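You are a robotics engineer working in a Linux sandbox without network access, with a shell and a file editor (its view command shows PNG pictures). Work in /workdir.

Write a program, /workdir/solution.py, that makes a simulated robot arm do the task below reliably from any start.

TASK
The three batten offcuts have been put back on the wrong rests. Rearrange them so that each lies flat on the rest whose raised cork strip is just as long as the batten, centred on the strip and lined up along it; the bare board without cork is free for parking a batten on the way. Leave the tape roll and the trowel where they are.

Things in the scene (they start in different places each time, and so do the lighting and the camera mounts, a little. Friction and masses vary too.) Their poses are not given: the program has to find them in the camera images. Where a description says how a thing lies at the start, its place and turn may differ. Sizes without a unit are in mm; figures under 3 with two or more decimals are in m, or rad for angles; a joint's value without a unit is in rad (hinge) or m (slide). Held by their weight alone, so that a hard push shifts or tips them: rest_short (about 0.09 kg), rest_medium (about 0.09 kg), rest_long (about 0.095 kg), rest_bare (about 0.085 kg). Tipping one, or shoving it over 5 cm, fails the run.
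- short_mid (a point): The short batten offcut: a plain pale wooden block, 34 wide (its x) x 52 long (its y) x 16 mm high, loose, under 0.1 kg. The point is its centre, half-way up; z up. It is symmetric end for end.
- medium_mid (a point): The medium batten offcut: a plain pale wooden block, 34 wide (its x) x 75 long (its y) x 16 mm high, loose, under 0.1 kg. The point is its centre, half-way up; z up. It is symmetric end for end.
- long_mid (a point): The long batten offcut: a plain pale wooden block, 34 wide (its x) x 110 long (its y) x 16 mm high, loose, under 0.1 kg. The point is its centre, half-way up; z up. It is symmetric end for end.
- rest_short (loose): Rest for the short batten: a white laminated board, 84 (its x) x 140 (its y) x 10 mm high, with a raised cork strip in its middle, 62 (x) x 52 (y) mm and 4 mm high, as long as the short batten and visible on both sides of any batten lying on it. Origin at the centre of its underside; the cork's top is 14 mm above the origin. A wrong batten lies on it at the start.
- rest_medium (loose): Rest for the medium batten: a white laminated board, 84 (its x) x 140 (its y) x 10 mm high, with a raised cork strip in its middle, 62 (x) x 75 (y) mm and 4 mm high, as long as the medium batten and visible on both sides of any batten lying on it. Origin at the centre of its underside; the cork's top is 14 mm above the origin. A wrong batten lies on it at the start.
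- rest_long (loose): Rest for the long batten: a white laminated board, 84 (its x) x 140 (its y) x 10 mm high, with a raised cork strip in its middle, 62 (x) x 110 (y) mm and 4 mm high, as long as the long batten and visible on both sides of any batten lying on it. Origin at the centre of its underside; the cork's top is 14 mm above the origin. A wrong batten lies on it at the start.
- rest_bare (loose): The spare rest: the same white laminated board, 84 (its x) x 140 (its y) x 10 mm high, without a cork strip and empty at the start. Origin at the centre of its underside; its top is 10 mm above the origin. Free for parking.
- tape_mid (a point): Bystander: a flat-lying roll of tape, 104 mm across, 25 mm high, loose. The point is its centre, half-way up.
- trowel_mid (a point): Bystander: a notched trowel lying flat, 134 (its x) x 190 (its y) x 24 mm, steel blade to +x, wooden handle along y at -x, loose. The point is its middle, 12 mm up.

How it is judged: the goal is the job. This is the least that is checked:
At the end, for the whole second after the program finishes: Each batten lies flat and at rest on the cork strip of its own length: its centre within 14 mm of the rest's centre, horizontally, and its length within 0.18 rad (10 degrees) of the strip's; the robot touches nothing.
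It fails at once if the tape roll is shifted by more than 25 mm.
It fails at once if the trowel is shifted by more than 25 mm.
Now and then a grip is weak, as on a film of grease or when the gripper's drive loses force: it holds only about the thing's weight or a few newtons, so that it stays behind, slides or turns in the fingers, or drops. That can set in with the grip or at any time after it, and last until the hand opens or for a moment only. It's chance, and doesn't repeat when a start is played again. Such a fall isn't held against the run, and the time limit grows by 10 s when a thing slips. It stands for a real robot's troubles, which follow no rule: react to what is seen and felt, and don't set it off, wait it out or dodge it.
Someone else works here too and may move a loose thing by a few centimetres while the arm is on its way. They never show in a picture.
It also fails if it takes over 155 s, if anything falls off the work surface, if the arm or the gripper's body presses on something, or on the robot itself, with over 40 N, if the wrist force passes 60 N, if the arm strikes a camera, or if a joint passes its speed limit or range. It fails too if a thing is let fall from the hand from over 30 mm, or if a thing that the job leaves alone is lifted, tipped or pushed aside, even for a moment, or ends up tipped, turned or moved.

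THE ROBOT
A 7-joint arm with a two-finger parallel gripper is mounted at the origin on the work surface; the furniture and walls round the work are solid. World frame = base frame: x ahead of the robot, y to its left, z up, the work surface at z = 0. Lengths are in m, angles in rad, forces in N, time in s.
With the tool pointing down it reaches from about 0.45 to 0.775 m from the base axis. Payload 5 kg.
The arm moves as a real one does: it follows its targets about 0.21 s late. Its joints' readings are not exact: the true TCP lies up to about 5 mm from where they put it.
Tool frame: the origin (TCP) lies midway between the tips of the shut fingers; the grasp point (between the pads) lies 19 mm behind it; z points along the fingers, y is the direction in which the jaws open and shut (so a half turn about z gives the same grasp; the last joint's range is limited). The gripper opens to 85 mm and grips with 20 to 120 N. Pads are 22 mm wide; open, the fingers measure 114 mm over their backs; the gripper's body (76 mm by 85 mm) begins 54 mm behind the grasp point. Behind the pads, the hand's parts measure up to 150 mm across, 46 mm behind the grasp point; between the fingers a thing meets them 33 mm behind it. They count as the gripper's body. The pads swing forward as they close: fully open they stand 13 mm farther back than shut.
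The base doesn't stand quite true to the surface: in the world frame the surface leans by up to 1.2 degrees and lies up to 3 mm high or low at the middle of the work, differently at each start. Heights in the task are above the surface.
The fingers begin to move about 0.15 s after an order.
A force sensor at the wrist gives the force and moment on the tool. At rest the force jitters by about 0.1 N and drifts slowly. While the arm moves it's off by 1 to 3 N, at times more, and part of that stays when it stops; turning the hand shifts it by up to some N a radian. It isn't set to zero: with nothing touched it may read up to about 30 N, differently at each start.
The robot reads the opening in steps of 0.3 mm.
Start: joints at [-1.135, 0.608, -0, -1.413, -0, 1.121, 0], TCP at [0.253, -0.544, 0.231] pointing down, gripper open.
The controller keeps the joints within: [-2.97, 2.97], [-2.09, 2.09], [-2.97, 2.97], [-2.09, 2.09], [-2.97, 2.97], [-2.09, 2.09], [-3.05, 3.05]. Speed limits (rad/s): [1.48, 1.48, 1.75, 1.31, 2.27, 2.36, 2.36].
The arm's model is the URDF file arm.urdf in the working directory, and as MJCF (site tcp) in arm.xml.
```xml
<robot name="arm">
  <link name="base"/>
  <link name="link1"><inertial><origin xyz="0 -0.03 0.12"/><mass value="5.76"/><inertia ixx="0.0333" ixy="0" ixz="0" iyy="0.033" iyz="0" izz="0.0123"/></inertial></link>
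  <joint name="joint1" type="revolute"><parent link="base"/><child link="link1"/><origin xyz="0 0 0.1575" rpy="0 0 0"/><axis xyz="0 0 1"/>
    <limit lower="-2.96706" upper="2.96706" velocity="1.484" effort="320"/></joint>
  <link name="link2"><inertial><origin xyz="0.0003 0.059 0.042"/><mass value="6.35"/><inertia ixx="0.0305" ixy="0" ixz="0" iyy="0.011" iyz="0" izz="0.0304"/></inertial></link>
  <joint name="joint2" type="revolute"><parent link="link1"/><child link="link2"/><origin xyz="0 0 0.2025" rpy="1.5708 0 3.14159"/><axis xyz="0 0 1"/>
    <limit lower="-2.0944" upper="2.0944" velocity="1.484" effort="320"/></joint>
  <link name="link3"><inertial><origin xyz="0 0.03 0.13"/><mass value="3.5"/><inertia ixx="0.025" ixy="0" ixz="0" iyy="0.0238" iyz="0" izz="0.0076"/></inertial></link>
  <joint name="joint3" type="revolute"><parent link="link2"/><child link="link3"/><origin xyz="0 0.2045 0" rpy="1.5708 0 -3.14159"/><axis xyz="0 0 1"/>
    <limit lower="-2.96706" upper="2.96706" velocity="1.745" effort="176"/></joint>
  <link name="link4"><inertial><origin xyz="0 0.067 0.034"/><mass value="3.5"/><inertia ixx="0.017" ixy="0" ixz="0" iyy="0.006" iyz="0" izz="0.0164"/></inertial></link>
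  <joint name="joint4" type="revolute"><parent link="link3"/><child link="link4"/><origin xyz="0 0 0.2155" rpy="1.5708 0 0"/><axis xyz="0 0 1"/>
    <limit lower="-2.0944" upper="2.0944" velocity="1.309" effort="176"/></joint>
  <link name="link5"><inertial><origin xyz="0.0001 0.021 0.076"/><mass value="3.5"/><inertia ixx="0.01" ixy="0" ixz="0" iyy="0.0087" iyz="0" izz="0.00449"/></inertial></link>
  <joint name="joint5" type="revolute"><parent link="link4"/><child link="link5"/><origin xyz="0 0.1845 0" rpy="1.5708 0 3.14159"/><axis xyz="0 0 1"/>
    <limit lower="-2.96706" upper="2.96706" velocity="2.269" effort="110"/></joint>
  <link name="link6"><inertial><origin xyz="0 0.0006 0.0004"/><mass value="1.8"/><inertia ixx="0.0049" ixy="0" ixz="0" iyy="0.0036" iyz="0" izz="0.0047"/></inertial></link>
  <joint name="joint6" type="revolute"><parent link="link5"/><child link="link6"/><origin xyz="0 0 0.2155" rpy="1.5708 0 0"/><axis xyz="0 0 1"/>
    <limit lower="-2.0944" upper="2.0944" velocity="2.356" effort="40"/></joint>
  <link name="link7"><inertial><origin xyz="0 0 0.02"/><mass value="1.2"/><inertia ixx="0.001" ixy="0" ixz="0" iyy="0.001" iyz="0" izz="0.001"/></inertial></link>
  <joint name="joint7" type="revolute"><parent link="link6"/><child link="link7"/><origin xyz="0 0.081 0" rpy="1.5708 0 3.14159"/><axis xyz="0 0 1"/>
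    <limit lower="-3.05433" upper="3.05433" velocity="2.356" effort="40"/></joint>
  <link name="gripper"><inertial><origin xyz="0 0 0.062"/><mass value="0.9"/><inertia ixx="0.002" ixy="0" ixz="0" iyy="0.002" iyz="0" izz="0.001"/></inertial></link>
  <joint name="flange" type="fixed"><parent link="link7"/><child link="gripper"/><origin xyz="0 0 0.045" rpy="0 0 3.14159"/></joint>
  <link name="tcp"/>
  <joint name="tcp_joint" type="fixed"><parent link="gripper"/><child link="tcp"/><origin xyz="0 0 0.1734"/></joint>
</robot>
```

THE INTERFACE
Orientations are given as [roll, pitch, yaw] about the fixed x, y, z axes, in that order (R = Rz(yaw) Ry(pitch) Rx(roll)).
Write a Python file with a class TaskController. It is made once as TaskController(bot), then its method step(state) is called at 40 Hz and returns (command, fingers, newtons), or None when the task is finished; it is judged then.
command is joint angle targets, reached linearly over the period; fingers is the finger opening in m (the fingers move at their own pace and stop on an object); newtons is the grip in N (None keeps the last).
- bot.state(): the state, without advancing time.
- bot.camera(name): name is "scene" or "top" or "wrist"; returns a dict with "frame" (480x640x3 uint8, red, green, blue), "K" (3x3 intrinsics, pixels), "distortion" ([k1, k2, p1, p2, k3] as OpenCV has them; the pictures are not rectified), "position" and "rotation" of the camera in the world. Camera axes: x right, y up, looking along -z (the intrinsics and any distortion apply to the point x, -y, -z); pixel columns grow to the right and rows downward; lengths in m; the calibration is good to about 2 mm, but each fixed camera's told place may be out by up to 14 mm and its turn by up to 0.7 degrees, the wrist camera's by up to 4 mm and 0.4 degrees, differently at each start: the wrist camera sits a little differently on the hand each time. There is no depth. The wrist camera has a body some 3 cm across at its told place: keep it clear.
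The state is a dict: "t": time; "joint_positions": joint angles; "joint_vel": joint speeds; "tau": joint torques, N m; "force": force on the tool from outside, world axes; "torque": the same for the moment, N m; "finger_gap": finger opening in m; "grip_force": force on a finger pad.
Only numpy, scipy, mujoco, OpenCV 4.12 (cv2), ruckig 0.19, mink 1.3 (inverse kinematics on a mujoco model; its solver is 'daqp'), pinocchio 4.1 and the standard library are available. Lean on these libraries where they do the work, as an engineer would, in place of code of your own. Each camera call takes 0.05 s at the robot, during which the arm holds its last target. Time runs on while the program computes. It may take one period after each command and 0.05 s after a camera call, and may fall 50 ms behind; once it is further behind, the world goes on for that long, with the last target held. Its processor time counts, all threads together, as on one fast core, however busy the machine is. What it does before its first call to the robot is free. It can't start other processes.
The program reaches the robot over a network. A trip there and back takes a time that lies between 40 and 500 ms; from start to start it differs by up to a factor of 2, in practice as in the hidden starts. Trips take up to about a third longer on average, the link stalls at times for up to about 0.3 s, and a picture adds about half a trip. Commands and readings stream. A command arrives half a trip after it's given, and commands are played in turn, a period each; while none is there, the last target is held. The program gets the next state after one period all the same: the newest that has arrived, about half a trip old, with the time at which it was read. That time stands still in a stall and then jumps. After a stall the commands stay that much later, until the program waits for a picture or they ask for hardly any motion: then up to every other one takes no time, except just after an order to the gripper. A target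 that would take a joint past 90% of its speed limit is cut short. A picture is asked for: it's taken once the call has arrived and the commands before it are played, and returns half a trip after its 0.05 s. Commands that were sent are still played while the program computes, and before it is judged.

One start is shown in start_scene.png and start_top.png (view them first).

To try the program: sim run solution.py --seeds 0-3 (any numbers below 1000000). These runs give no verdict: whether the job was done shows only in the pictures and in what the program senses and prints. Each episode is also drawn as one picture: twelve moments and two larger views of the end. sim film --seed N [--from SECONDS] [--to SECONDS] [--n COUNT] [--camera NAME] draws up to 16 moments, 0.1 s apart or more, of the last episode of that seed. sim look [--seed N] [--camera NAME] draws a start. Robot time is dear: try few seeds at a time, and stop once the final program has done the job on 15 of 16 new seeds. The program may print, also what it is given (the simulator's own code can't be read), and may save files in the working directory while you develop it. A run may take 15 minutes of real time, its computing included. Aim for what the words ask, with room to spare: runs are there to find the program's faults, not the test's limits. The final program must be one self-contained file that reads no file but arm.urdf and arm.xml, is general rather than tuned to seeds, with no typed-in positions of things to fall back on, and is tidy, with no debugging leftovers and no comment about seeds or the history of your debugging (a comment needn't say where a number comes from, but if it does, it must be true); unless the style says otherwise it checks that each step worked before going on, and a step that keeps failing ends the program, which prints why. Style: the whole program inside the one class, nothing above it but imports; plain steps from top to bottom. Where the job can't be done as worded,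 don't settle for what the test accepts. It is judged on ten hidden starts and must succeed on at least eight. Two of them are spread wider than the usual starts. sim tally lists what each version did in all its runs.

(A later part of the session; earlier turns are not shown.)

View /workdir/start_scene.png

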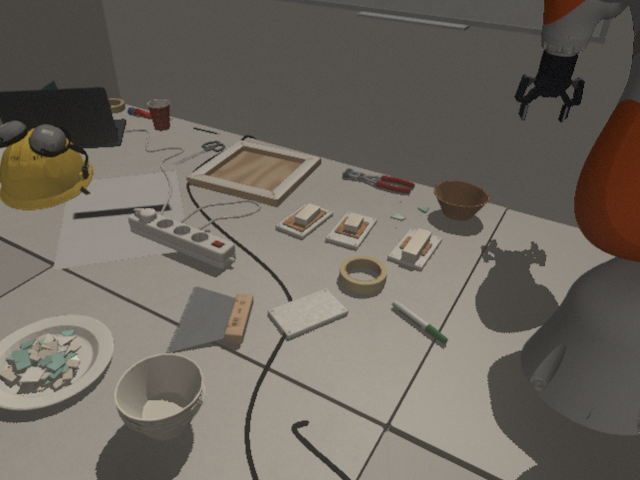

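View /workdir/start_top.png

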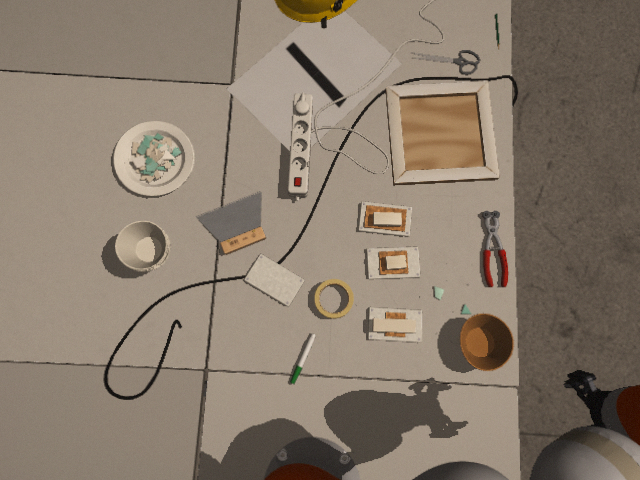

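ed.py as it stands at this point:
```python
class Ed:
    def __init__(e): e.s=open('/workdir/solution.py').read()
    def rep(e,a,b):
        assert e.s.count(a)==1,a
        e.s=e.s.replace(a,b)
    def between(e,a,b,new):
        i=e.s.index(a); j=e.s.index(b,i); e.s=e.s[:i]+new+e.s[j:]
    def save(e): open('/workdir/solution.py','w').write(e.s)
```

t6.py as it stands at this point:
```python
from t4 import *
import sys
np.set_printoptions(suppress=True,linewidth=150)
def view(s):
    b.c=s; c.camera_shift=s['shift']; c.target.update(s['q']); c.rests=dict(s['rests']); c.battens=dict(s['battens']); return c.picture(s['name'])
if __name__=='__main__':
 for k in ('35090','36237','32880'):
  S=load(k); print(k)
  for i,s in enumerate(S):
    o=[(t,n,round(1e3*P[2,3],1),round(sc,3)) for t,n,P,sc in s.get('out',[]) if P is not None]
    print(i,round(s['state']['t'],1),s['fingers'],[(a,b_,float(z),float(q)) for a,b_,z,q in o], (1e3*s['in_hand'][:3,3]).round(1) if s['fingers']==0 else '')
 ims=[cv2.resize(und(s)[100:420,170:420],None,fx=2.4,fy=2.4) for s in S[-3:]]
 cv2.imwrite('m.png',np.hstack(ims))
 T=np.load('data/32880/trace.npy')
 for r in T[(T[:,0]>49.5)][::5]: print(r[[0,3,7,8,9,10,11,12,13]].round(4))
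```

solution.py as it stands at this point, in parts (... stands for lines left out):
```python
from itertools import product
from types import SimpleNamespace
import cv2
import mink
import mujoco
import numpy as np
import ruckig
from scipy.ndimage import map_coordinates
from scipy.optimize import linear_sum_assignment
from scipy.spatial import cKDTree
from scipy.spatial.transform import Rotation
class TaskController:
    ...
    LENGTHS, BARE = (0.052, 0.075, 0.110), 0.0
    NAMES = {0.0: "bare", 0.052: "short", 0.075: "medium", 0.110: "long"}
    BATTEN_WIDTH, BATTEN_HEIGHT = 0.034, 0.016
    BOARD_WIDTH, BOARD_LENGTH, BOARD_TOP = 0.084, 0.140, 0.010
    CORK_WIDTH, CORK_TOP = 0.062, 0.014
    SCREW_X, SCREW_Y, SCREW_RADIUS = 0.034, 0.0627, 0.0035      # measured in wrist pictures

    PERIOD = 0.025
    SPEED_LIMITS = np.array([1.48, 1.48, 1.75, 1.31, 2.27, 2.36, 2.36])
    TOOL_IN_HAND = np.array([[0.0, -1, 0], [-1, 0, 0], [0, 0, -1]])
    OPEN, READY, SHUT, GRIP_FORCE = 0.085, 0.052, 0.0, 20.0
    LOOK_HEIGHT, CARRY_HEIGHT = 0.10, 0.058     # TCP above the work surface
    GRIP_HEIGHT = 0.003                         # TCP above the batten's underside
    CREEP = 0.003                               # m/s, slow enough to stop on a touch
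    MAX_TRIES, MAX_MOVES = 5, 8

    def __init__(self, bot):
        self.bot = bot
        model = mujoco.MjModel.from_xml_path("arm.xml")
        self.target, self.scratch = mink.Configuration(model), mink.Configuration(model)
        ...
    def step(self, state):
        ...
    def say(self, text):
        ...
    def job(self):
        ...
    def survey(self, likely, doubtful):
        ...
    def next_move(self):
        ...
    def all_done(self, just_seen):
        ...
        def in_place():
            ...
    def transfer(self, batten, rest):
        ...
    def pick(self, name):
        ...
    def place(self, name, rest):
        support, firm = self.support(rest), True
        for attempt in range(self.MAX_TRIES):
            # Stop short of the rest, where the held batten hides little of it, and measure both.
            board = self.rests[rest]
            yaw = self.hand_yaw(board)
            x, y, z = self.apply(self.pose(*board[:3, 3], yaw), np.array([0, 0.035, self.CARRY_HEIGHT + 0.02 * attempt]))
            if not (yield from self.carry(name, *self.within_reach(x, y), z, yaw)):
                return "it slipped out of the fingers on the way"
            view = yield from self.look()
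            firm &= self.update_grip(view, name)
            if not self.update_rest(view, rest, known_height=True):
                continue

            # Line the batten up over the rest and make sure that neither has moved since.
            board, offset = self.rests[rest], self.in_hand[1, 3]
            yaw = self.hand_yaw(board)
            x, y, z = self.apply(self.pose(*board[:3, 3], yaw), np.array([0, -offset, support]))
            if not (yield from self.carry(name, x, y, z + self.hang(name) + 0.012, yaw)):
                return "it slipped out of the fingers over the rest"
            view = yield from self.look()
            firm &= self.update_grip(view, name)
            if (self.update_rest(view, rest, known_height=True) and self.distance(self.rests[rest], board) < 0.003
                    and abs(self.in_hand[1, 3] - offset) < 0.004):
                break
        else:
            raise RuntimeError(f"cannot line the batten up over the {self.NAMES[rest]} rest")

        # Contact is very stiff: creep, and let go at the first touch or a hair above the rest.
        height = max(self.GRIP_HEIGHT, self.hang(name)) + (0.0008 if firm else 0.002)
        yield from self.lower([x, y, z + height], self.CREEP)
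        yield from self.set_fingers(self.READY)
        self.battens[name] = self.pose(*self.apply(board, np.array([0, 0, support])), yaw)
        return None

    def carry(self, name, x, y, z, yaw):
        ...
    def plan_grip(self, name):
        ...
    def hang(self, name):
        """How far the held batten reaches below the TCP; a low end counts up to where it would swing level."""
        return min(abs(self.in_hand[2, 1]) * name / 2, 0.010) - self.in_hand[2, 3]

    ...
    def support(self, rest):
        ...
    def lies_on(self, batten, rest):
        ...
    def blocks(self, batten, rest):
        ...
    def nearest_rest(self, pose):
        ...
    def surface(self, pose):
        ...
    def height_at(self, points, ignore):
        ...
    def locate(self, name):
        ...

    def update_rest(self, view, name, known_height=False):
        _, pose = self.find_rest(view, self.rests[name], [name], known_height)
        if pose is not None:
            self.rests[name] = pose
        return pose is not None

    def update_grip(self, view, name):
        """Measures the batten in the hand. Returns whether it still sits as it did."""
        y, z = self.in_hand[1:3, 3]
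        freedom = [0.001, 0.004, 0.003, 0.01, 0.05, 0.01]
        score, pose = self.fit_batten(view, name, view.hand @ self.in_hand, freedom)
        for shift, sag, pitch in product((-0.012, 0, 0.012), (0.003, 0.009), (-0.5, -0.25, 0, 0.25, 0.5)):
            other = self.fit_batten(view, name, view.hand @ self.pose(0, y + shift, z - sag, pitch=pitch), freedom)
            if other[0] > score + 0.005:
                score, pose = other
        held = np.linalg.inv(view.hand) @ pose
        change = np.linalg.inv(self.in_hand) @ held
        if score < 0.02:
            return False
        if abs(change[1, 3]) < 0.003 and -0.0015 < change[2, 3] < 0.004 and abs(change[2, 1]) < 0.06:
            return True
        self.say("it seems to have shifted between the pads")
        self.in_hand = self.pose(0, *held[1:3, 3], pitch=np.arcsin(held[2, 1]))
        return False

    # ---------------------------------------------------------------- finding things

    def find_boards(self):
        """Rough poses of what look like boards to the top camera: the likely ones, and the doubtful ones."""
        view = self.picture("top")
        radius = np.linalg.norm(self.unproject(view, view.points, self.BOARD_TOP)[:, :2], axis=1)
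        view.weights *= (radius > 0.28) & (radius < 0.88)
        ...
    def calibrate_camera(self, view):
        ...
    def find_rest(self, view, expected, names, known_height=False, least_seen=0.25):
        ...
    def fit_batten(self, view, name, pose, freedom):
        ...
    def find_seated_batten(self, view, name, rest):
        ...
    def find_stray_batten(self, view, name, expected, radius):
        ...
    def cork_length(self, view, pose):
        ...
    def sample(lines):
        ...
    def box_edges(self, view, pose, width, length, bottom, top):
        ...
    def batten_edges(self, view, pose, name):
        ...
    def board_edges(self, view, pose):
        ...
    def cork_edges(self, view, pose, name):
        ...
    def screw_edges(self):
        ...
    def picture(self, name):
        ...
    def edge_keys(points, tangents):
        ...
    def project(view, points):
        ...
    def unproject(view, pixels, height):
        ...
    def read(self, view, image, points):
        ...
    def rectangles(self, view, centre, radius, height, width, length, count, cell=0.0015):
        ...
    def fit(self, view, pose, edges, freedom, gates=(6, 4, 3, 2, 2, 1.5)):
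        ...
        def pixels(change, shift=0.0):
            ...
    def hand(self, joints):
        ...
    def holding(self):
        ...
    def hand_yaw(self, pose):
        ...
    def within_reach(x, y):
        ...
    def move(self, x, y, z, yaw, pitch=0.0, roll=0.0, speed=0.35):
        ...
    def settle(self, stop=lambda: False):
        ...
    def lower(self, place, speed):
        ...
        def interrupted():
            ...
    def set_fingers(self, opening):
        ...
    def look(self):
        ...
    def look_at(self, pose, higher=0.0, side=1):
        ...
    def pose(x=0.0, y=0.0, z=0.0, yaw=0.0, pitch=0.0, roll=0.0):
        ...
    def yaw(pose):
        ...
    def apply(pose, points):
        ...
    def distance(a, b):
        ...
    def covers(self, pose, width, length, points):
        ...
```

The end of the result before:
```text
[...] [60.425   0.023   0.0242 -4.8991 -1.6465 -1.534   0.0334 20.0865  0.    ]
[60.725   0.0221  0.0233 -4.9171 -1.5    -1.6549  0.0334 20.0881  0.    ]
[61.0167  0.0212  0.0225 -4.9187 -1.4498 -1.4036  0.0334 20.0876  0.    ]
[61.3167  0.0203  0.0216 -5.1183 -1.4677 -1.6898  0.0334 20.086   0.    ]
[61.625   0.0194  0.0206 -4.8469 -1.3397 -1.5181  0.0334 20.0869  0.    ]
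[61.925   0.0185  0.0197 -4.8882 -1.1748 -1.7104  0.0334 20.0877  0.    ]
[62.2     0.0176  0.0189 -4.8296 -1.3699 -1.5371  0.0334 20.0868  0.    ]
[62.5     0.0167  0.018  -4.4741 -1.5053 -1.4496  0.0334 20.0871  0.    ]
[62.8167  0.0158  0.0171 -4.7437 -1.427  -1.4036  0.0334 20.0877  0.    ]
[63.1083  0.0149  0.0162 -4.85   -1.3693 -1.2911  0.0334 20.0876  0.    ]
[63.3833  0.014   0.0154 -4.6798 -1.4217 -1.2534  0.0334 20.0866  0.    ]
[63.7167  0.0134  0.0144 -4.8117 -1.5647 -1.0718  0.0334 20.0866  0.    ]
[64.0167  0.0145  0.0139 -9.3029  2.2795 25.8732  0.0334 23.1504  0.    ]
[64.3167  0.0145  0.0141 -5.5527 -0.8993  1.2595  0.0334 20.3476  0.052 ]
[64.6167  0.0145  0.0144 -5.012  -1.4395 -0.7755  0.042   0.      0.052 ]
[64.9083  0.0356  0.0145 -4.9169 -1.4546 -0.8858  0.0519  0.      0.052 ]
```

```bash
cd /workdir; python3 - <<'E'
from ed import Ed
e=Ed()
e.between('    def update_grip(','    # ---------------------------------------------------------------- finding','''    def update_grip(self, view, name):
        """Looks at the batten in the hand, and notes if it has clearly slid or turned between the pads."""
        y, z = self.in_hand[1:3, 3]
        unchanged, _ = self.fit_batten(view, name, view.hand @ self.in_hand, [0.001, 0.001, 0.0003, 0.01, 0.005, 0.005])
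        starts = [self.pose(0, y + slide, z - sag, pitch=pitch) for slide, sag, pitch in
                  product((-0.012, 0, 0.012), (0, 0.004, 0.009), (-0.5, -0.25, 0, 0.25, 0.5))]
        score, pose = max((self.fit_batten(view, name, view.hand @ start, [0.001, 0.004, 0.003, 0.01, 0.05, 0.01])
                           for start in starts), key=lambda match: match[0] - 0.05 * abs(match[1][2, 1]))
        if score > max(unchanged, 0) + 0.035:
            self.say("it has shifted between the pads")
            held = np.linalg.inv(view.hand) @ pose
            self.in_hand = self.pose(0, *held[1:3, 3], pitch=np.arcsin(held[2, 1]))

''')
e.s=e.s.replace("firm &= self.update_grip","self.update_grip")
e.rep("support, firm = self.support(rest), True","support = self.support(rest)")
e.rep('''        height = max(self.GRIP_HEIGHT, self.hang(name)) + (0.0008 if firm else 0.002)
        yield from self.lower([x, y, z + height], self.CREEP)''','''        yield from self.lower([x, y, z + self.hang(name) + 0.0017], self.CREEP)''')
e.rep("        return min(abs(self.in_hand[2, 1]) * name / 2, 0.010) - self.in_hand[2, 3]","        return max(self.GRIP_HEIGHT, -self.in_hand[2, 3]) + min(abs(self.in_hand[2, 1]) * name / 2, 0.010)")
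e.rep("CREEP = 0.003 ","CREEP = 0.0025")
e.save()
E
sed -n 1,400p solution.py; awk 'length>120' solution.py; wc -l solution.py
```

```text
from itertools import product
from types import SimpleNamespace

import cv2
import mink
import mujoco
import numpy as np
import ruckig
from scipy.ndimage import map_coordinates
from scipy.optimize import linear_sum_assignment
from scipy.spatial import cKDTree
from scipy.spatial.transform import Rotation


class TaskController:
    """Moves each batten to the rest whose cork strip is as long as the batten.

    Poses are 4x4 matrices with x across, y along and z up; a thing's origin is the centre of its
    underside. The hand's frame lies at the TCP, turned like the batten it would hold.
    Battens are named by their length, and rests by the length of their cork.
    Steps that take time are generators: each `yield` is one control period.
    """

    LENGTHS, BARE = (0.052, 0.075, 0.110), 0.0
    NAMES = {0.0: "bare", 0.052: "short", 0.075: "medium", 0.110: "long"}
    BATTEN_WIDTH, BATTEN_HEIGHT = 0.034, 0.016
    BOARD_WIDTH, BOARD_LENGTH, BOARD_TOP = 0.084, 0.140, 0.010
    CORK_WIDTH, CORK_TOP = 0.062, 0.014
    SCREW_X, SCREW_Y, SCREW_RADIUS = 0.034, 0.0627, 0.0035      # measured in wrist pictures

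    PERIOD = 0.025
    SPEED_LIMITS = np.array([1.48, 1.48, 1.75, 1.31, 2.27, 2.36, 2.36])
    TOOL_IN_HAND = np.array([[0.0, -1, 0], [-1, 0, 0], [0, 0, -1]])
    OPEN, READY, SHUT, GRIP_FORCE = 0.085, 0.052, 0.0, 20.0
    LOOK_HEIGHT, CARRY_HEIGHT = 0.10, 0.058     # TCP above the work surface
    GRIP_HEIGHT = 0.003                         # TCP above the batten's underside
    CREEP = 0.0025                              # m/s, slow enough to stop on a touch
    MAX_TRIES, MAX_MOVES = 5, 8

    def __init__(self, bot):
        self.bot = bot
        model = mujoco.MjModel.from_xml_path("arm.xml")
        self.target, self.scratch = mink.Configuration(model), mink.Configuration(model)
        self.reach = mink.FrameTask("tcp", "site", position_cost=1.0, orientation_cost=0.15)
        self.elbow = mink.PostureTask(model, cost=[0, 0, 0.1, 0, 0, 0, 0])
        self.elbow.set_target(np.zeros(model.nq))
        self.limits = [mink.ConfigurationLimit(model, min_distance_from_limits=0.03)]

        self.state = bot.state()
        self.target.update(np.array(self.state["joint_positions"]))
        hand = self.hand(self.target.q)
        self.goal = np.array([*hand[:3, 3], self.yaw(hand), 0, 0])      # the hand's x, y, z, yaw, pitch, roll
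        self.fingers = self.OPEN
        self.camera_shift = np.zeros(3)
        self.rests, self.battens = {}, {}
        self.in_hand = None             # the held batten, in the hand's frame
        self.time_limit = 155.0
        self.steps = self.job()

    def step(self, state):
        self.state = state
        try:
            next(self.steps)
        except StopIteration:
            return None
        except RuntimeError as reason:
            self.say(f"giving up: {reason}")
            return None
        return self.target.q, self.fingers, self.GRIP_FORCE

    def say(self, text):
        print(f"{self.state['t']:5.1f} s  {text}")

    # ---------------------------------------------------------------- the job

    def job(self):
        likely, doubtful = self.find_boards()
        yield from self.survey(likely, doubtful)

        for _ in range(self.MAX_MOVES):
            batten, rest = self.next_move()
            self.say(f"{self.NAMES[batten]} batten to the {self.NAMES[rest]} rest")
            for _ in range(self.MAX_TRIES):
                if self.state["t"] > self.time_limit - 15:
                    raise RuntimeError("too little time is left for another move")
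                problem = yield from self.transfer(batten, rest)
                if not problem:
                    break
                self.say(problem)
            else:
                raise RuntimeError(f"moving the {self.NAMES[batten]} batten keeps failing")
            if (yield from self.all_done(batten)):
                self.say("every batten lies centred on its own cork strip")
                return
        raise RuntimeError("the battens do not stay in place")

    def survey(self, likely, doubtful):
        """Visits the boards seen from above, to measure each rest and tell which batten it carries.

        A likely board that isn't confirmed gets a second visit; the doubtful ones come last.
        """
        boards = sorted(likely, key=lambda board: board[1, 3]) + likely + doubtful
        if not boards:
            raise RuntimeError("the top camera shows no rest")
        yield from self.move(*self.within_reach(*boards[0][:2, 3]), self.goal[2] - 0.05, self.hand_yaw(boards[0]))
        calibrated, matches = False, []
        for index, board in enumerate(boards):
            if len(self.rests) == len(self.NAMES):
                break
            if any(self.distance(board, rest) < 0.05 for rest in self.rests.values()):
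                continue
            if index >= 2 * len(likely):
                # It may be something taller than a rest, so have a look from well above first.
                yield from self.move(*self.goal[:2], 2 * self.LOOK_HEIGHT, self.goal[3])
                view = yield from self.look_at(board, higher=self.LOOK_HEIGHT)
                _, board = self.find_rest(view, board, list(self.NAMES), least_seen=0.35)
                if board is None:
                    continue
            view = yield from self.look_at(board)
            calibrated = calibrated or self.calibrate_camera(view)
            if not calibrated:
                continue
            name, pose = self.find_rest(view, board, list(self.NAMES), least_seen=0.35)
            if pose is not None and name not in self.rests:
                self.rests[name] = pose
                if name != self.BARE:
                    matches.append([self.find_seated_batten(view, length, name) for length in self.LENGTHS])
        if len(self.rests) < len(self.NAMES):
            raise RuntimeError("cannot find all four rests")

        scores = [[score for score, _ in row] for row in matches]
        for row, column in zip(*linear_sum_assignment(scores, maximize=True)):
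            self.battens[self.LENGTHS[column]] = matches[row][column][1]

    def next_move(self):
        """A batten whose own rest is free goes there; otherwise one that is in the way is parked."""
        misplaced = [name for name in self.LENGTHS if not self.lies_on(name, name)]
        for name in misplaced:
            if not any(self.blocks(other, name) for other in self.LENGTHS if other != name):
                return name, name
        if any(self.blocks(name, self.BARE) for name in self.LENGTHS):
            raise RuntimeError("no rest is free")
        return min(misplaced, key=lambda name: self.distance(self.battens[name], self.rests[self.BARE])), self.BARE

    def all_done(self, just_seen):
        """Once every batten is believed to be in place, looks at the others again to be sure."""
        def in_place():
            return all(self.lies_on(name, name) for name in self.LENGTHS)

        others = [name for name in self.LENGTHS if name != just_seen]
        for name in sorted(others, key=lambda n: self.distance(self.battens[n], self.battens[just_seen])):
            if in_place() and self.state["t"] < self.time_limit - 6:
                yield from self.locate(name)
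        return in_place()

    def transfer(self, batten, rest):
        """One checked pick and place. Returns what went wrong, if anything."""
        yield from self.locate(batten)
        if self.lies_on(batten, rest):
            return None
        problem = (yield from self.pick(batten)) or (yield from self.place(batten, rest))
        if problem:
            return problem
        yield from self.locate(batten)
        return None if self.lies_on(batten, rest) else "it did not come to lie centred and flat"

    def pick(self, name):
        batten = self.battens[name]
        grip, angles = self.plan_grip(name)

        # Look again with the fingers just above it, in case it has been moved meanwhile.
        self.fingers = self.READY
        yield from self.move(*self.apply(self.pose(*grip, *angles), np.array([0, 0, 0.025])), *angles)
        view = yield from self.look()
        freedom = [0.002, 0.002, 0.001, 0.03, 0.005, 0.005]
        score, again = max((self.fit_batten(view, name, batten @ self.pose(y=y), freedom)
                            for y in (0, *np.arange(0.008, 0.05, 0.005), *-np.arange(0.008, 0.05, 0.005))),
                           key=lambda match: match[0])
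        if score < 0.02 or self.distance(again, batten) > 0.004:
            return "it is no longer where it was seen"

        # Off the rests there may be things beside it that are not modelled, so feel the way down.
        on_rest = self.distance(self.rests[self.nearest_rest(batten)], batten) < 0.03 and batten[2, 2] > np.cos(0.05)
        touched = yield from self.lower(grip, speed=0.035 if on_rest else self.CREEP)
        if touched and self.goal[2] > grip[2] + 0.006:
            return "the fingers met something on the way down"
        yield from self.set_fingers(self.SHUT)
        if not self.holding():
            yield from self.set_fingers(self.READY)
            return "the fingers did not close on it"

        self.in_hand = self.pose(0, *(np.linalg.inv(self.pose(*self.goal)) @ batten)[1:3, 3])
        height = max(self.surface(batten) + self.CARRY_HEIGHT, grip[2] + 0.02)
        if not (yield from self.carry(name, *grip[:2], height, angles[0])):
            return "it slipped out of the fingers as they rose"
        return None

    def place(self, name, rest):
        support = self.support(rest)
        for attempt in range(self.MAX_TRIES):
            # Stop short of the rest, where the held batten hides little of it, and measure both.
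            board = self.rests[rest]
            yaw = self.hand_yaw(board)
            x, y, z = self.apply(self.pose(*board[:3, 3], yaw), np.array([0, 0.035, self.CARRY_HEIGHT + 0.02 * attempt]))
            if not (yield from self.carry(name, *self.within_reach(x, y), z, yaw)):
                return "it slipped out of the fingers on the way"
            view = yield from self.look()
            self.update_grip(view, name)
            if not self.update_rest(view, rest, known_height=True):
                continue

            # Line the batten up over the rest and make sure that neither has moved since.
            board, offset = self.rests[rest], self.in_hand[1, 3]
            yaw = self.hand_yaw(board)
            x, y, z = self.apply(self.pose(*board[:3, 3], yaw), np.array([0, -offset, support]))
            if not (yield from self.carry(name, x, y, z + self.hang(name) + 0.012, yaw)):
                return "it slipped out of the fingers over the rest"
            view = yield from self.look()
            self.update_grip(view, name)
            if (self.update_rest(view, rest, known_height=True) and self.distance(self.rests[rest], board) < 0.003
                    and abs(self.in_hand[1, 3] - offset) < 0.004):
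                break
        else:
            raise RuntimeError(f"cannot line the batten up over the {self.NAMES[rest]} rest")

        # Contact is very stiff: creep, and let go at the first touch or a hair above the rest.
        yield from self.lower([x, y, z + self.hang(name) + 0.0017], self.CREEP)
        yield from self.set_fingers(self.READY)
        self.battens[name] = self.pose(*self.apply(board, np.array([0, 0, support])), yaw)
        return None

    def carry(self, name, x, y, z, yaw):
        """Moves with a batten in hand. If it is lost, notes where and returns False."""
        for _ in self.move(x, y, z, yaw, speed=0.2):
            yield
            if not self.holding():
                break
        else:
            yield from self.settle(stop=lambda: not self.holding())
        if self.holding():
            return True
        hand = self.hand(self.state["joint_positions"])
        self.battens[name] = self.pose(*hand[:2, 3], self.surface(hand), self.yaw(hand))
        self.time_limit += 10.0         # as the task allows for a slip
        return False

    def plan_grip(self, name):
        """The hand's place and angles: square to the batten, at its middle unless the fingers need more room."""
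        batten = self.battens[name]
        yaw = self.hand_yaw(batten)
        up = batten[:3, 2] @ self.pose(yaw=yaw)[:3, :3]
        angles = [yaw, *np.clip([np.arctan2(-up[1], up[2]), np.arcsin(up[0])], -0.4, 0.4)]
        tips = np.array([[side * x, y, z] for side in (-1, 1) for y in (-0.013, 0, 0.013)
                         for x, z in ((0.019, 0.001), (0.026, 0.001), (0.035, 0.003))])
        options = []
        for along in np.linspace(-0.35, 0.35, 7) * name:
            grip = self.apply(batten, np.array([0, along, self.GRIP_HEIGHT]))
            points = self.apply(self.pose(*grip, *angles), tips)
            rise = max(0, np.max(self.height_at(points, ignore=name) + 0.0025 - points[:, 2]))
            options.append((max(0, rise - 0.002) + 0.1 * abs(along), grip + rise * batten[:3, 2]))
        return min(options, key=lambda option: option[0])[1], angles

    def hang(self, name):
        """How far the held batten reaches below the TCP; a low end counts up to where it would swing level."""
        return max(self.GRIP_HEIGHT, -self.in_hand[2, 3]) + min(abs(self.in_hand[2, 1]) * name / 2, 0.010)

    # ---------------------------------------------------------------- what lies where

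    def support(self, rest):
        return self.BOARD_TOP if rest == self.BARE else self.CORK_TOP

    def lies_on(self, batten, rest):
        """Whether the batten lies flat, centred and lined up on the rest. Parking may be less exact."""
        slack = 3 if rest == self.BARE else 1
        pose = np.linalg.inv(self.rests[rest]) @ self.battens[batten]
        return (np.hypot(*pose[:2, 3]) < 0.005 * slack and abs(pose[1, 0]) < 0.075 * slack
                and abs(pose[2, 3] - self.support(rest)) < 0.005 and pose[2, 2] > np.cos(0.08))

    def blocks(self, batten, rest):
        """Whether the batten reaches over the middle of the rest, where another would be put."""
        spine = np.linspace([0, -batten / 2, 0], [0, batten / 2, 0], 12)
        return self.covers(self.rests[rest], 0.11, (rest or max(self.LENGTHS)) + 0.02,
                           self.apply(self.battens[batten], spine)).any()

    def nearest_rest(self, pose):
        return min(self.rests, key=lambda name: self.distance(self.rests[name], pose))

    def surface(self, pose):
        """The height of the work surface below `pose`, from a plane through the measured rests."""
        if not self.rests:
            return 0.0
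        nearest = self.rests[self.nearest_rest(pose)][:3, 3]
        others = np.array([rest[:3, 3] for rest in self.rests.values()]) - nearest
        slope = np.linalg.solve(others[:, :2].T @ others[:, :2] + 0.001 * np.eye(2), others[:, :2].T @ others[:, 2])
        return nearest[2] + slope @ (pose[:2, 3] - nearest[:2])

    def height_at(self, points, ignore):
        """The height of whatever lies uppermost at each point, leaving out the batten `ignore`."""
        boxes = [(pose, self.BOARD_WIDTH, self.BOARD_LENGTH, self.BOARD_TOP) for pose in self.rests.values()]
        boxes += [(pose, self.CORK_WIDTH, name, self.CORK_TOP) for name, pose in self.rests.items()]
        boxes += [(pose, self.BATTEN_WIDTH, name, self.BATTEN_HEIGHT) for name, pose in self.battens.items() if name != ignore]
        heights = np.full(len(points), self.surface(self.pose(*points.mean(axis=0))))
        for pose, width, length, top in boxes:
            heights = np.where(self.covers(pose, width, length, points), np.maximum(heights, pose[2, 3] + top), heights)
        return heights

    def locate(self, name):
        """Measures a batten afresh, with the rest next to it, starting from where it was last known."""
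        misses = 0
        for _ in range(self.MAX_TRIES):
            expected = self.battens[name]
            view = yield from self.look_at(expected, higher=0.04 * misses, side=(-1) ** misses)
            rest = self.nearest_rest(expected)
            taken = any(self.blocks(other, rest) for other in self.LENGTHS if other != name)
            score, pose = -1, None
            if self.distance(self.rests[rest], expected) < 0.08 and not taken and self.update_rest(view, rest):
                score, pose = self.find_seated_batten(view, name, rest)
            if score < 0.05 or self.distance(pose, self.rests[rest]) > 0.014:
                score, pose = max((score, pose), self.find_stray_batten(view, name, expected, 0.08 + 0.03 * misses),
                                  key=lambda match: match[0])
            if score < 0.035:
                misses += 1
                continue
            self.battens[name] = pose
            if not misses and self.distance(pose, expected) < 0.025 and abs(pose[:3, 0] @ expected[:3, 1]) < 0.5:
                return
            misses = 0
        raise RuntimeError(f"cannot find the {self.NAMES[name]} batten")

    def update_rest(self, view, name, known_height=False):
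        _, pose = self.find_rest(view, self.rests[name], [name], known_height)
        if pose is not None:
            self.rests[name] = pose
        return pose is not None

    def update_grip(self, view, name):
        """Looks at the batten in the hand, and notes if it has clearly slid or turned between the pads."""
        y, z = self.in_hand[1:3, 3]
        unchanged, _ = self.fit_batten(view, name, view.hand @ self.in_hand, [0.001, 0.001, 0.0003, 0.01, 0.005, 0.005])
        starts = [self.pose(0, y + slide, z - sag, pitch=pitch) for slide, sag, pitch in
                  product((-0.012, 0, 0.012), (0, 0.004, 0.009), (-0.5, -0.25, 0, 0.25, 0.5))]
        score, pose = max((self.fit_batten(view, name, view.hand @ start, [0.001, 0.004, 0.003, 0.01, 0.05, 0.01])
                           for start in starts), key=lambda match: match[0] - 0.05 * abs(match[1][2, 1]))
        if score > max(unchanged, 0) + 0.035:
            self.say("it has shifted between the pads")
            held = np.linalg.inv(view.hand) @ pose
            self.in_hand = self.pose(0, *held[1:3, 3], pitch=np.arcsin(held[2, 1]))

    # ---------------------------------------------------------------- finding things

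    def find_boards(self):
        """Rough poses of what look like boards to the top camera: the likely ones, and the doubtful ones."""
        view = self.picture("top")
        radius = np.linalg.norm(self.unproject(view, view.points, self.BOARD_TOP)[:, :2], axis=1)
        view.weights *= (radius > 0.28) & (radius < 0.88)
        guesses = self.rectangles(view, np.array([0.5, 0.0]), 0.48, self.BOARD_TOP,
                                  self.BOARD_WIDTH, self.BOARD_LENGTH, count=60, cell=0.003)
        patches = cv2.morphologyEx(view.cork, cv2.MORPH_CLOSE, cv2.getStructuringElement(cv2.MORPH_ELLIPSE, (21, 21)))
        for outline in cv2.findContours(patches, cv2.RETR_EXTERNAL, cv2.CHAIN_APPROX_SIMPLE)[0]:
            centre, size, angle = cv2.minAreaRect(self.unproject(view, outline[:, 0], self.CORK_TOP)[:, :2].astype(np.float32))
            if 0.03 < max(size) < 0.13:
                guesses += [(*centre, np.radians(angle + turn)) for turn in (0, 90)]

        freedom, matches = [0.004, 0.004, 0.01, 0.04, 0, 0], []
        for x, y, yaw in guesses:
            pose = self.pose(x, y, 0, yaw)
            pose, _, _ = self.fit(view, pose, self.board_edges(view, pose), freedom, gates=(3, 2, 2))
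            outline = self.board_edges(view, pose)
            edges = np.vstack([outline, self.cork_edges(view, pose, self.cork_length(view, pose))])
            pose, seen, total = self.fit(view, pose, edges, freedom, gates=(2, 2))
            inside, outside = (self.read(view, view.blue, self.apply(pose, outline[:, :3] * scale))
                               for scale in ([0.86, 0.9, 1], [1.3, 1.2, 1]))
            whiter = np.mean(inside > 1.02 * outside)
            matches.append((seen - 0.3 * total + 0.4 * whiter, self.pose(*pose[:2, 3], 0, self.yaw(pose))))
        likely, doubtful = [], []
        for score, pose in sorted(matches, key=lambda match: -match[0]):
            if 0.35 < np.hypot(*pose[:2, 3]) < 0.82 and all(self.distance(pose, b) > 0.085 for b in likely + doubtful):
                (likely if score > 0.5 else doubtful).append(pose)
        return likely, doubtful[:5]

    def calibrate_camera(self, view):
        """Corrects the wrist camera's told place by the outline of the open pads. False if they don't show well."""
        half, tip = 0.010, 0.016        # as the pads show: half their width, and their tips behind the TCP
        lines = []
        for x in (-self.OPEN / 2, self.OPEN / 2):
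            across = ([x, -half, tip], [x + np.sign(x) * 0.007, -half, tip])
            lines += [across, across, ([x, -half, tip], [x, half, tip]), ([x, half, tip], [x, half, tip + 0.022])]
        edges = self.sample(lines)
        shifts = product(np.linspace(-0.005, 0.005, 5), (-0.003, 0, 0.003), (-0.005, -0.002, 0.001))
        pads, seen, total = max((self.fit(view, view.hand @ self.pose(*shift), edges, [0.003] * 3 + [0] * 3)
                                 for shift in shifts), key=lambda match: match[1])
        if seen < 0.75 * total:
            return False
        shift = view.hand[:3, 3] - pads[:3, 3]
        view.position += shift
        self.camera_shift = shift @ view.axes
        return True

    def find_rest(self, view, expected, names, known_height=False, least_seen=0.25):
        """The name and pose of a rest, one of `names`, near `expected`; both None if there is none."""
            x, y, z = self.apply(self.pose(*board[:3, 3], yaw), np.array([0, 0.035, self.CARRY_HEIGHT + 0.02 * attempt]))
        boxes += [(pose, self.BATTEN_WIDTH, name, self.BATTEN_HEIGHT) for name, pose in self.battens.items() if name != ignore]
            centre, size, angle = cv2.minAreaRect(self.unproject(view, outline[:, 0], self.CORK_TOP)[:, :2].astype(np.float32))
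        view = SimpleNamespace(K=np.array(shot["K"]), position=np.array(shot["position"]), hand=self.hand(self.target.q))
            stopped = opening < gaps[-1] < gaps[0] - 0.003 and np.ptp(gaps[-6:]) < 0.0005 and self.state["grip_force"] > 1
757 solution.py
```

```bash
cd /workdir; python3 - <<'E'
from ed import Ed
e=Ed()
e.rep('''            x, y, z = self.apply(self.pose(*board[:3, 3], yaw), np.array([0, 0.035, self.CARRY_HEIGHT + 0.02 * attempt]))
''','''            vantage = np.array([0, 0.035, self.CARRY_HEIGHT + 0.02 * attempt])
            x, y, z = self.apply(self.pose(*board[:3, 3], yaw), vantage)
''')
e.rep("self.BATTEN_HEIGHT) for name, pose in self.battens.items() if name != ignore]","self.BATTEN_HEIGHT)\n                  for name, pose in self.battens.items() if name != ignore]")
e.rep('''            centre, size, angle = cv2.minAreaRect(self.unproject(view, outline[:, 0], self.CORK_TOP)[:, :2].astype(np.float32))
''','''            corners = self.unproject(view, outline[:, 0], self.CORK_TOP)[:, :2]
            centre, size, angle = cv2.minAreaRect(corners.astype(np.float32))
''')
e.rep('''position=np.array(shot["position"]), hand=self.hand(self.target.q))
''','''position=np.array(shot["position"]))
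        view.hand = self.hand(self.target.q)
''')
e.rep('''            stopped = opening < gaps[-1] < gaps[0] - 0.003 and np.ptp(gaps[-6:]) < 0.0005 and self.state["grip_force"] > 1
            if stopped or abs''','''            stalled = opening < gaps[-1] < gaps[0] - 0.003 and np.ptp(gaps[-6:]) < 0.0005
            if (stalled and self.state["grip_force"] > 1) or abs''')
e.rep("self.covers(self.rests[rest], 0.11,","self.covers(self.rests[rest], 0.10,")
e.rep("orientation_cost=0.15","orientation_cost=0.07")
e.rep("# as the pads show: half their width, and their tips behind the TCP","# the pads' apparent half width, and their tips' distance behind the TCP")
e.rep('''        freedom = [0.002, 0.002, 0.001, 0.03, 0.005, 0.005]
        score, again = max((self.fit_batten(view, name, batten @ self.pose(y=y), freedom)
                            for y in (0, *np.arange(0.008, 0.05, 0.005), *-np.arange(0.008, 0.05, 0.005))),
                           key=lambda match: match[0])
''','''        freedom, slides = [0.002, 0.002, 0.001, 0.03, 0.005, 0.005], np.arange(0.008, 0.05, 0.005)
        score, again = max((self.fit_batten(view, name, batten @ self.pose(y=y), freedom)
                            for y in (0, *slides, *-slides)), key=lambda match: match[0])
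''')
e.save()
E
python3 - <<'E'
from t6 import *
for p in [(.55,0,.1,0),(.38,-.24,.02,0.3),(.40,0,.02,0),(.38,0.05,.06,0),(.5,.3,.1,-.9),(.77,-.1,.1,0),(.79,-.1,.02,0),(.6,0,.02,0,.1,.4),(.45,0,.02,0,.1,-.4)]:
    L=0;n=0
    q=c.target.q
    for _ in c.move(*p): L=max(L,(np.abs(c.target.q-q)*40/c.SPEED_LIMITS).max()); q=c.target.q; n+=1
    D=np.linalg.inv(c.pose(*p))@c.hand(q); print(p,n/40,round(L,2),(1e3*D[:3,3]).round(1),round(np.degrees(np.arccos(min(1,D[2,2]))),1),q.round(2))
E
sim run solution.py --seeds 200-203
```

```text
(0.55, 0, 0.1, 0) 2.1 0.56 [-0. -0. -0.] 0.0 [ 0.    0.69 -0.   -1.67 -0.    0.78  1.57]
(0.38, -0.24, 0.02, 0.3) 1.225 0.59 [0. 0. 0.] 0.0 [-0.56  0.71  0.   -1.98 -0.    0.46  0.71]
(0.4, 0, 0.02, 0) 1.225 0.58 [ 1.  -0.  -0.1] 3.4 [-0.    0.68 -0.   -2.06 -0.    0.46  1.57]
(0.38, 0.05, 0.06, 0) 0.625 0.29 [ 1.9  0.3 -0. ] 6.8 [ 0.13  0.59 -0.   -2.06 -0.    0.61  1.7 ]
(0.5, 0.3, 0.1, -0.9) 1.325 0.63 [ 0. -0. -0.] 0.0 [ 0.54  0.75 -0.   -1.56 -0.    0.84  3.01]
(0.77, -0.1, 0.1, 0) 1.875 0.62 [-0.  0. -0.] 0.0 [-0.13  1.2   0.   -0.65  0.    1.29  1.44]
(0.79, -0.1, 0.02, 0) 0.75 0.37 [-0.  0.  0.] 0.0 [-0.13  1.39 -0.   -0.47  0.    1.28  1.44]
(0.6, 0, 0.02, 0, 0.1, 0.4) 1.375 0.49 [ 0. -0.  0.] 0.0 [-0.04  1.18  0.   -1.    0.08  1.37  1.48]
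(0.45, 0, 0.02, 0, 0.1, -0.4) 2.425 0.69 [ 4.  -0.5 -2.2] 15.7 [-0.1   0.69 -0.   -2.06  0.49  0.31  1.01]
seed 200: ran (95.14 s, 4.75 s of it while the program computed)
  peaks (forces smoothed over 0.04 s; joint_speed as a share of its limit): {'wrist_N': 5.89, 'joint_speed': 0.6}
  printed:
     11.5 s  medium batten to the bare rest
     31.1 s  long batten to the long rest
     49.8 s  short batten to the short rest
     69.4 s  medium batten to the medium rest
     93.2 s  every batten lies centred on its own cork strip
seed 201: ran (90.2 s, 4.76 s of it while the program computed)
  peaks (forces smoothed over 0.04 s; joint_speed as a share of its limit): {'wrist_N': 7.34, 'joint_speed': 0.6}
  printed:
     10.8 s  medium batten to the bare rest
     28.9 s  long batten to the long rest
     47.4 s  short batten to the short rest
     65.2 s  medium batten to the medium rest
     88.4 s  every batten lies centred on its own cork strip
seed 202: ran (86.72 s, 4.78 s of it while the program computed)
  peaks (forces smoothed over 0.04 s; joint_speed as a share of its limit): {'wrist_N': 5.22, 'joint_speed': 0.6}
  printed:
     10.7 s  short batten to the bare rest
     27.8 s  medium batten to the medium rest
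     45.1 s  long batten to the long rest
     63.0 s  short batten to the short rest
     84.9 s  every batten lies centred on its own cork strip
seed 203: ran (96.51 s, 4.68 s of it while the program computed)
  peaks (forces smoothed over 0.04 s; joint_speed as a share of its limit): {'wrist_N': 6.78, 'joint_speed': 0.61}
  printed:
     11.4 s  long batten to the bare rest
     30.9 s  short batten to the short rest
     49.8 s  medium batten to the medium rest
     70.0 s  long batten to the long rest
     94.5 s  every batten lies centred on its own cork strip
seed 200 drawn, picture: /workdir/pics/film_34_200.png
seed 201 drawn, picture: /workdir/pics/film_34_201.png
seed 202 drawn, picture: /workdir/pics/film_34_202.png
seed 203 drawn, picture: /workdir/pics/film_34_203.png
4 run
```

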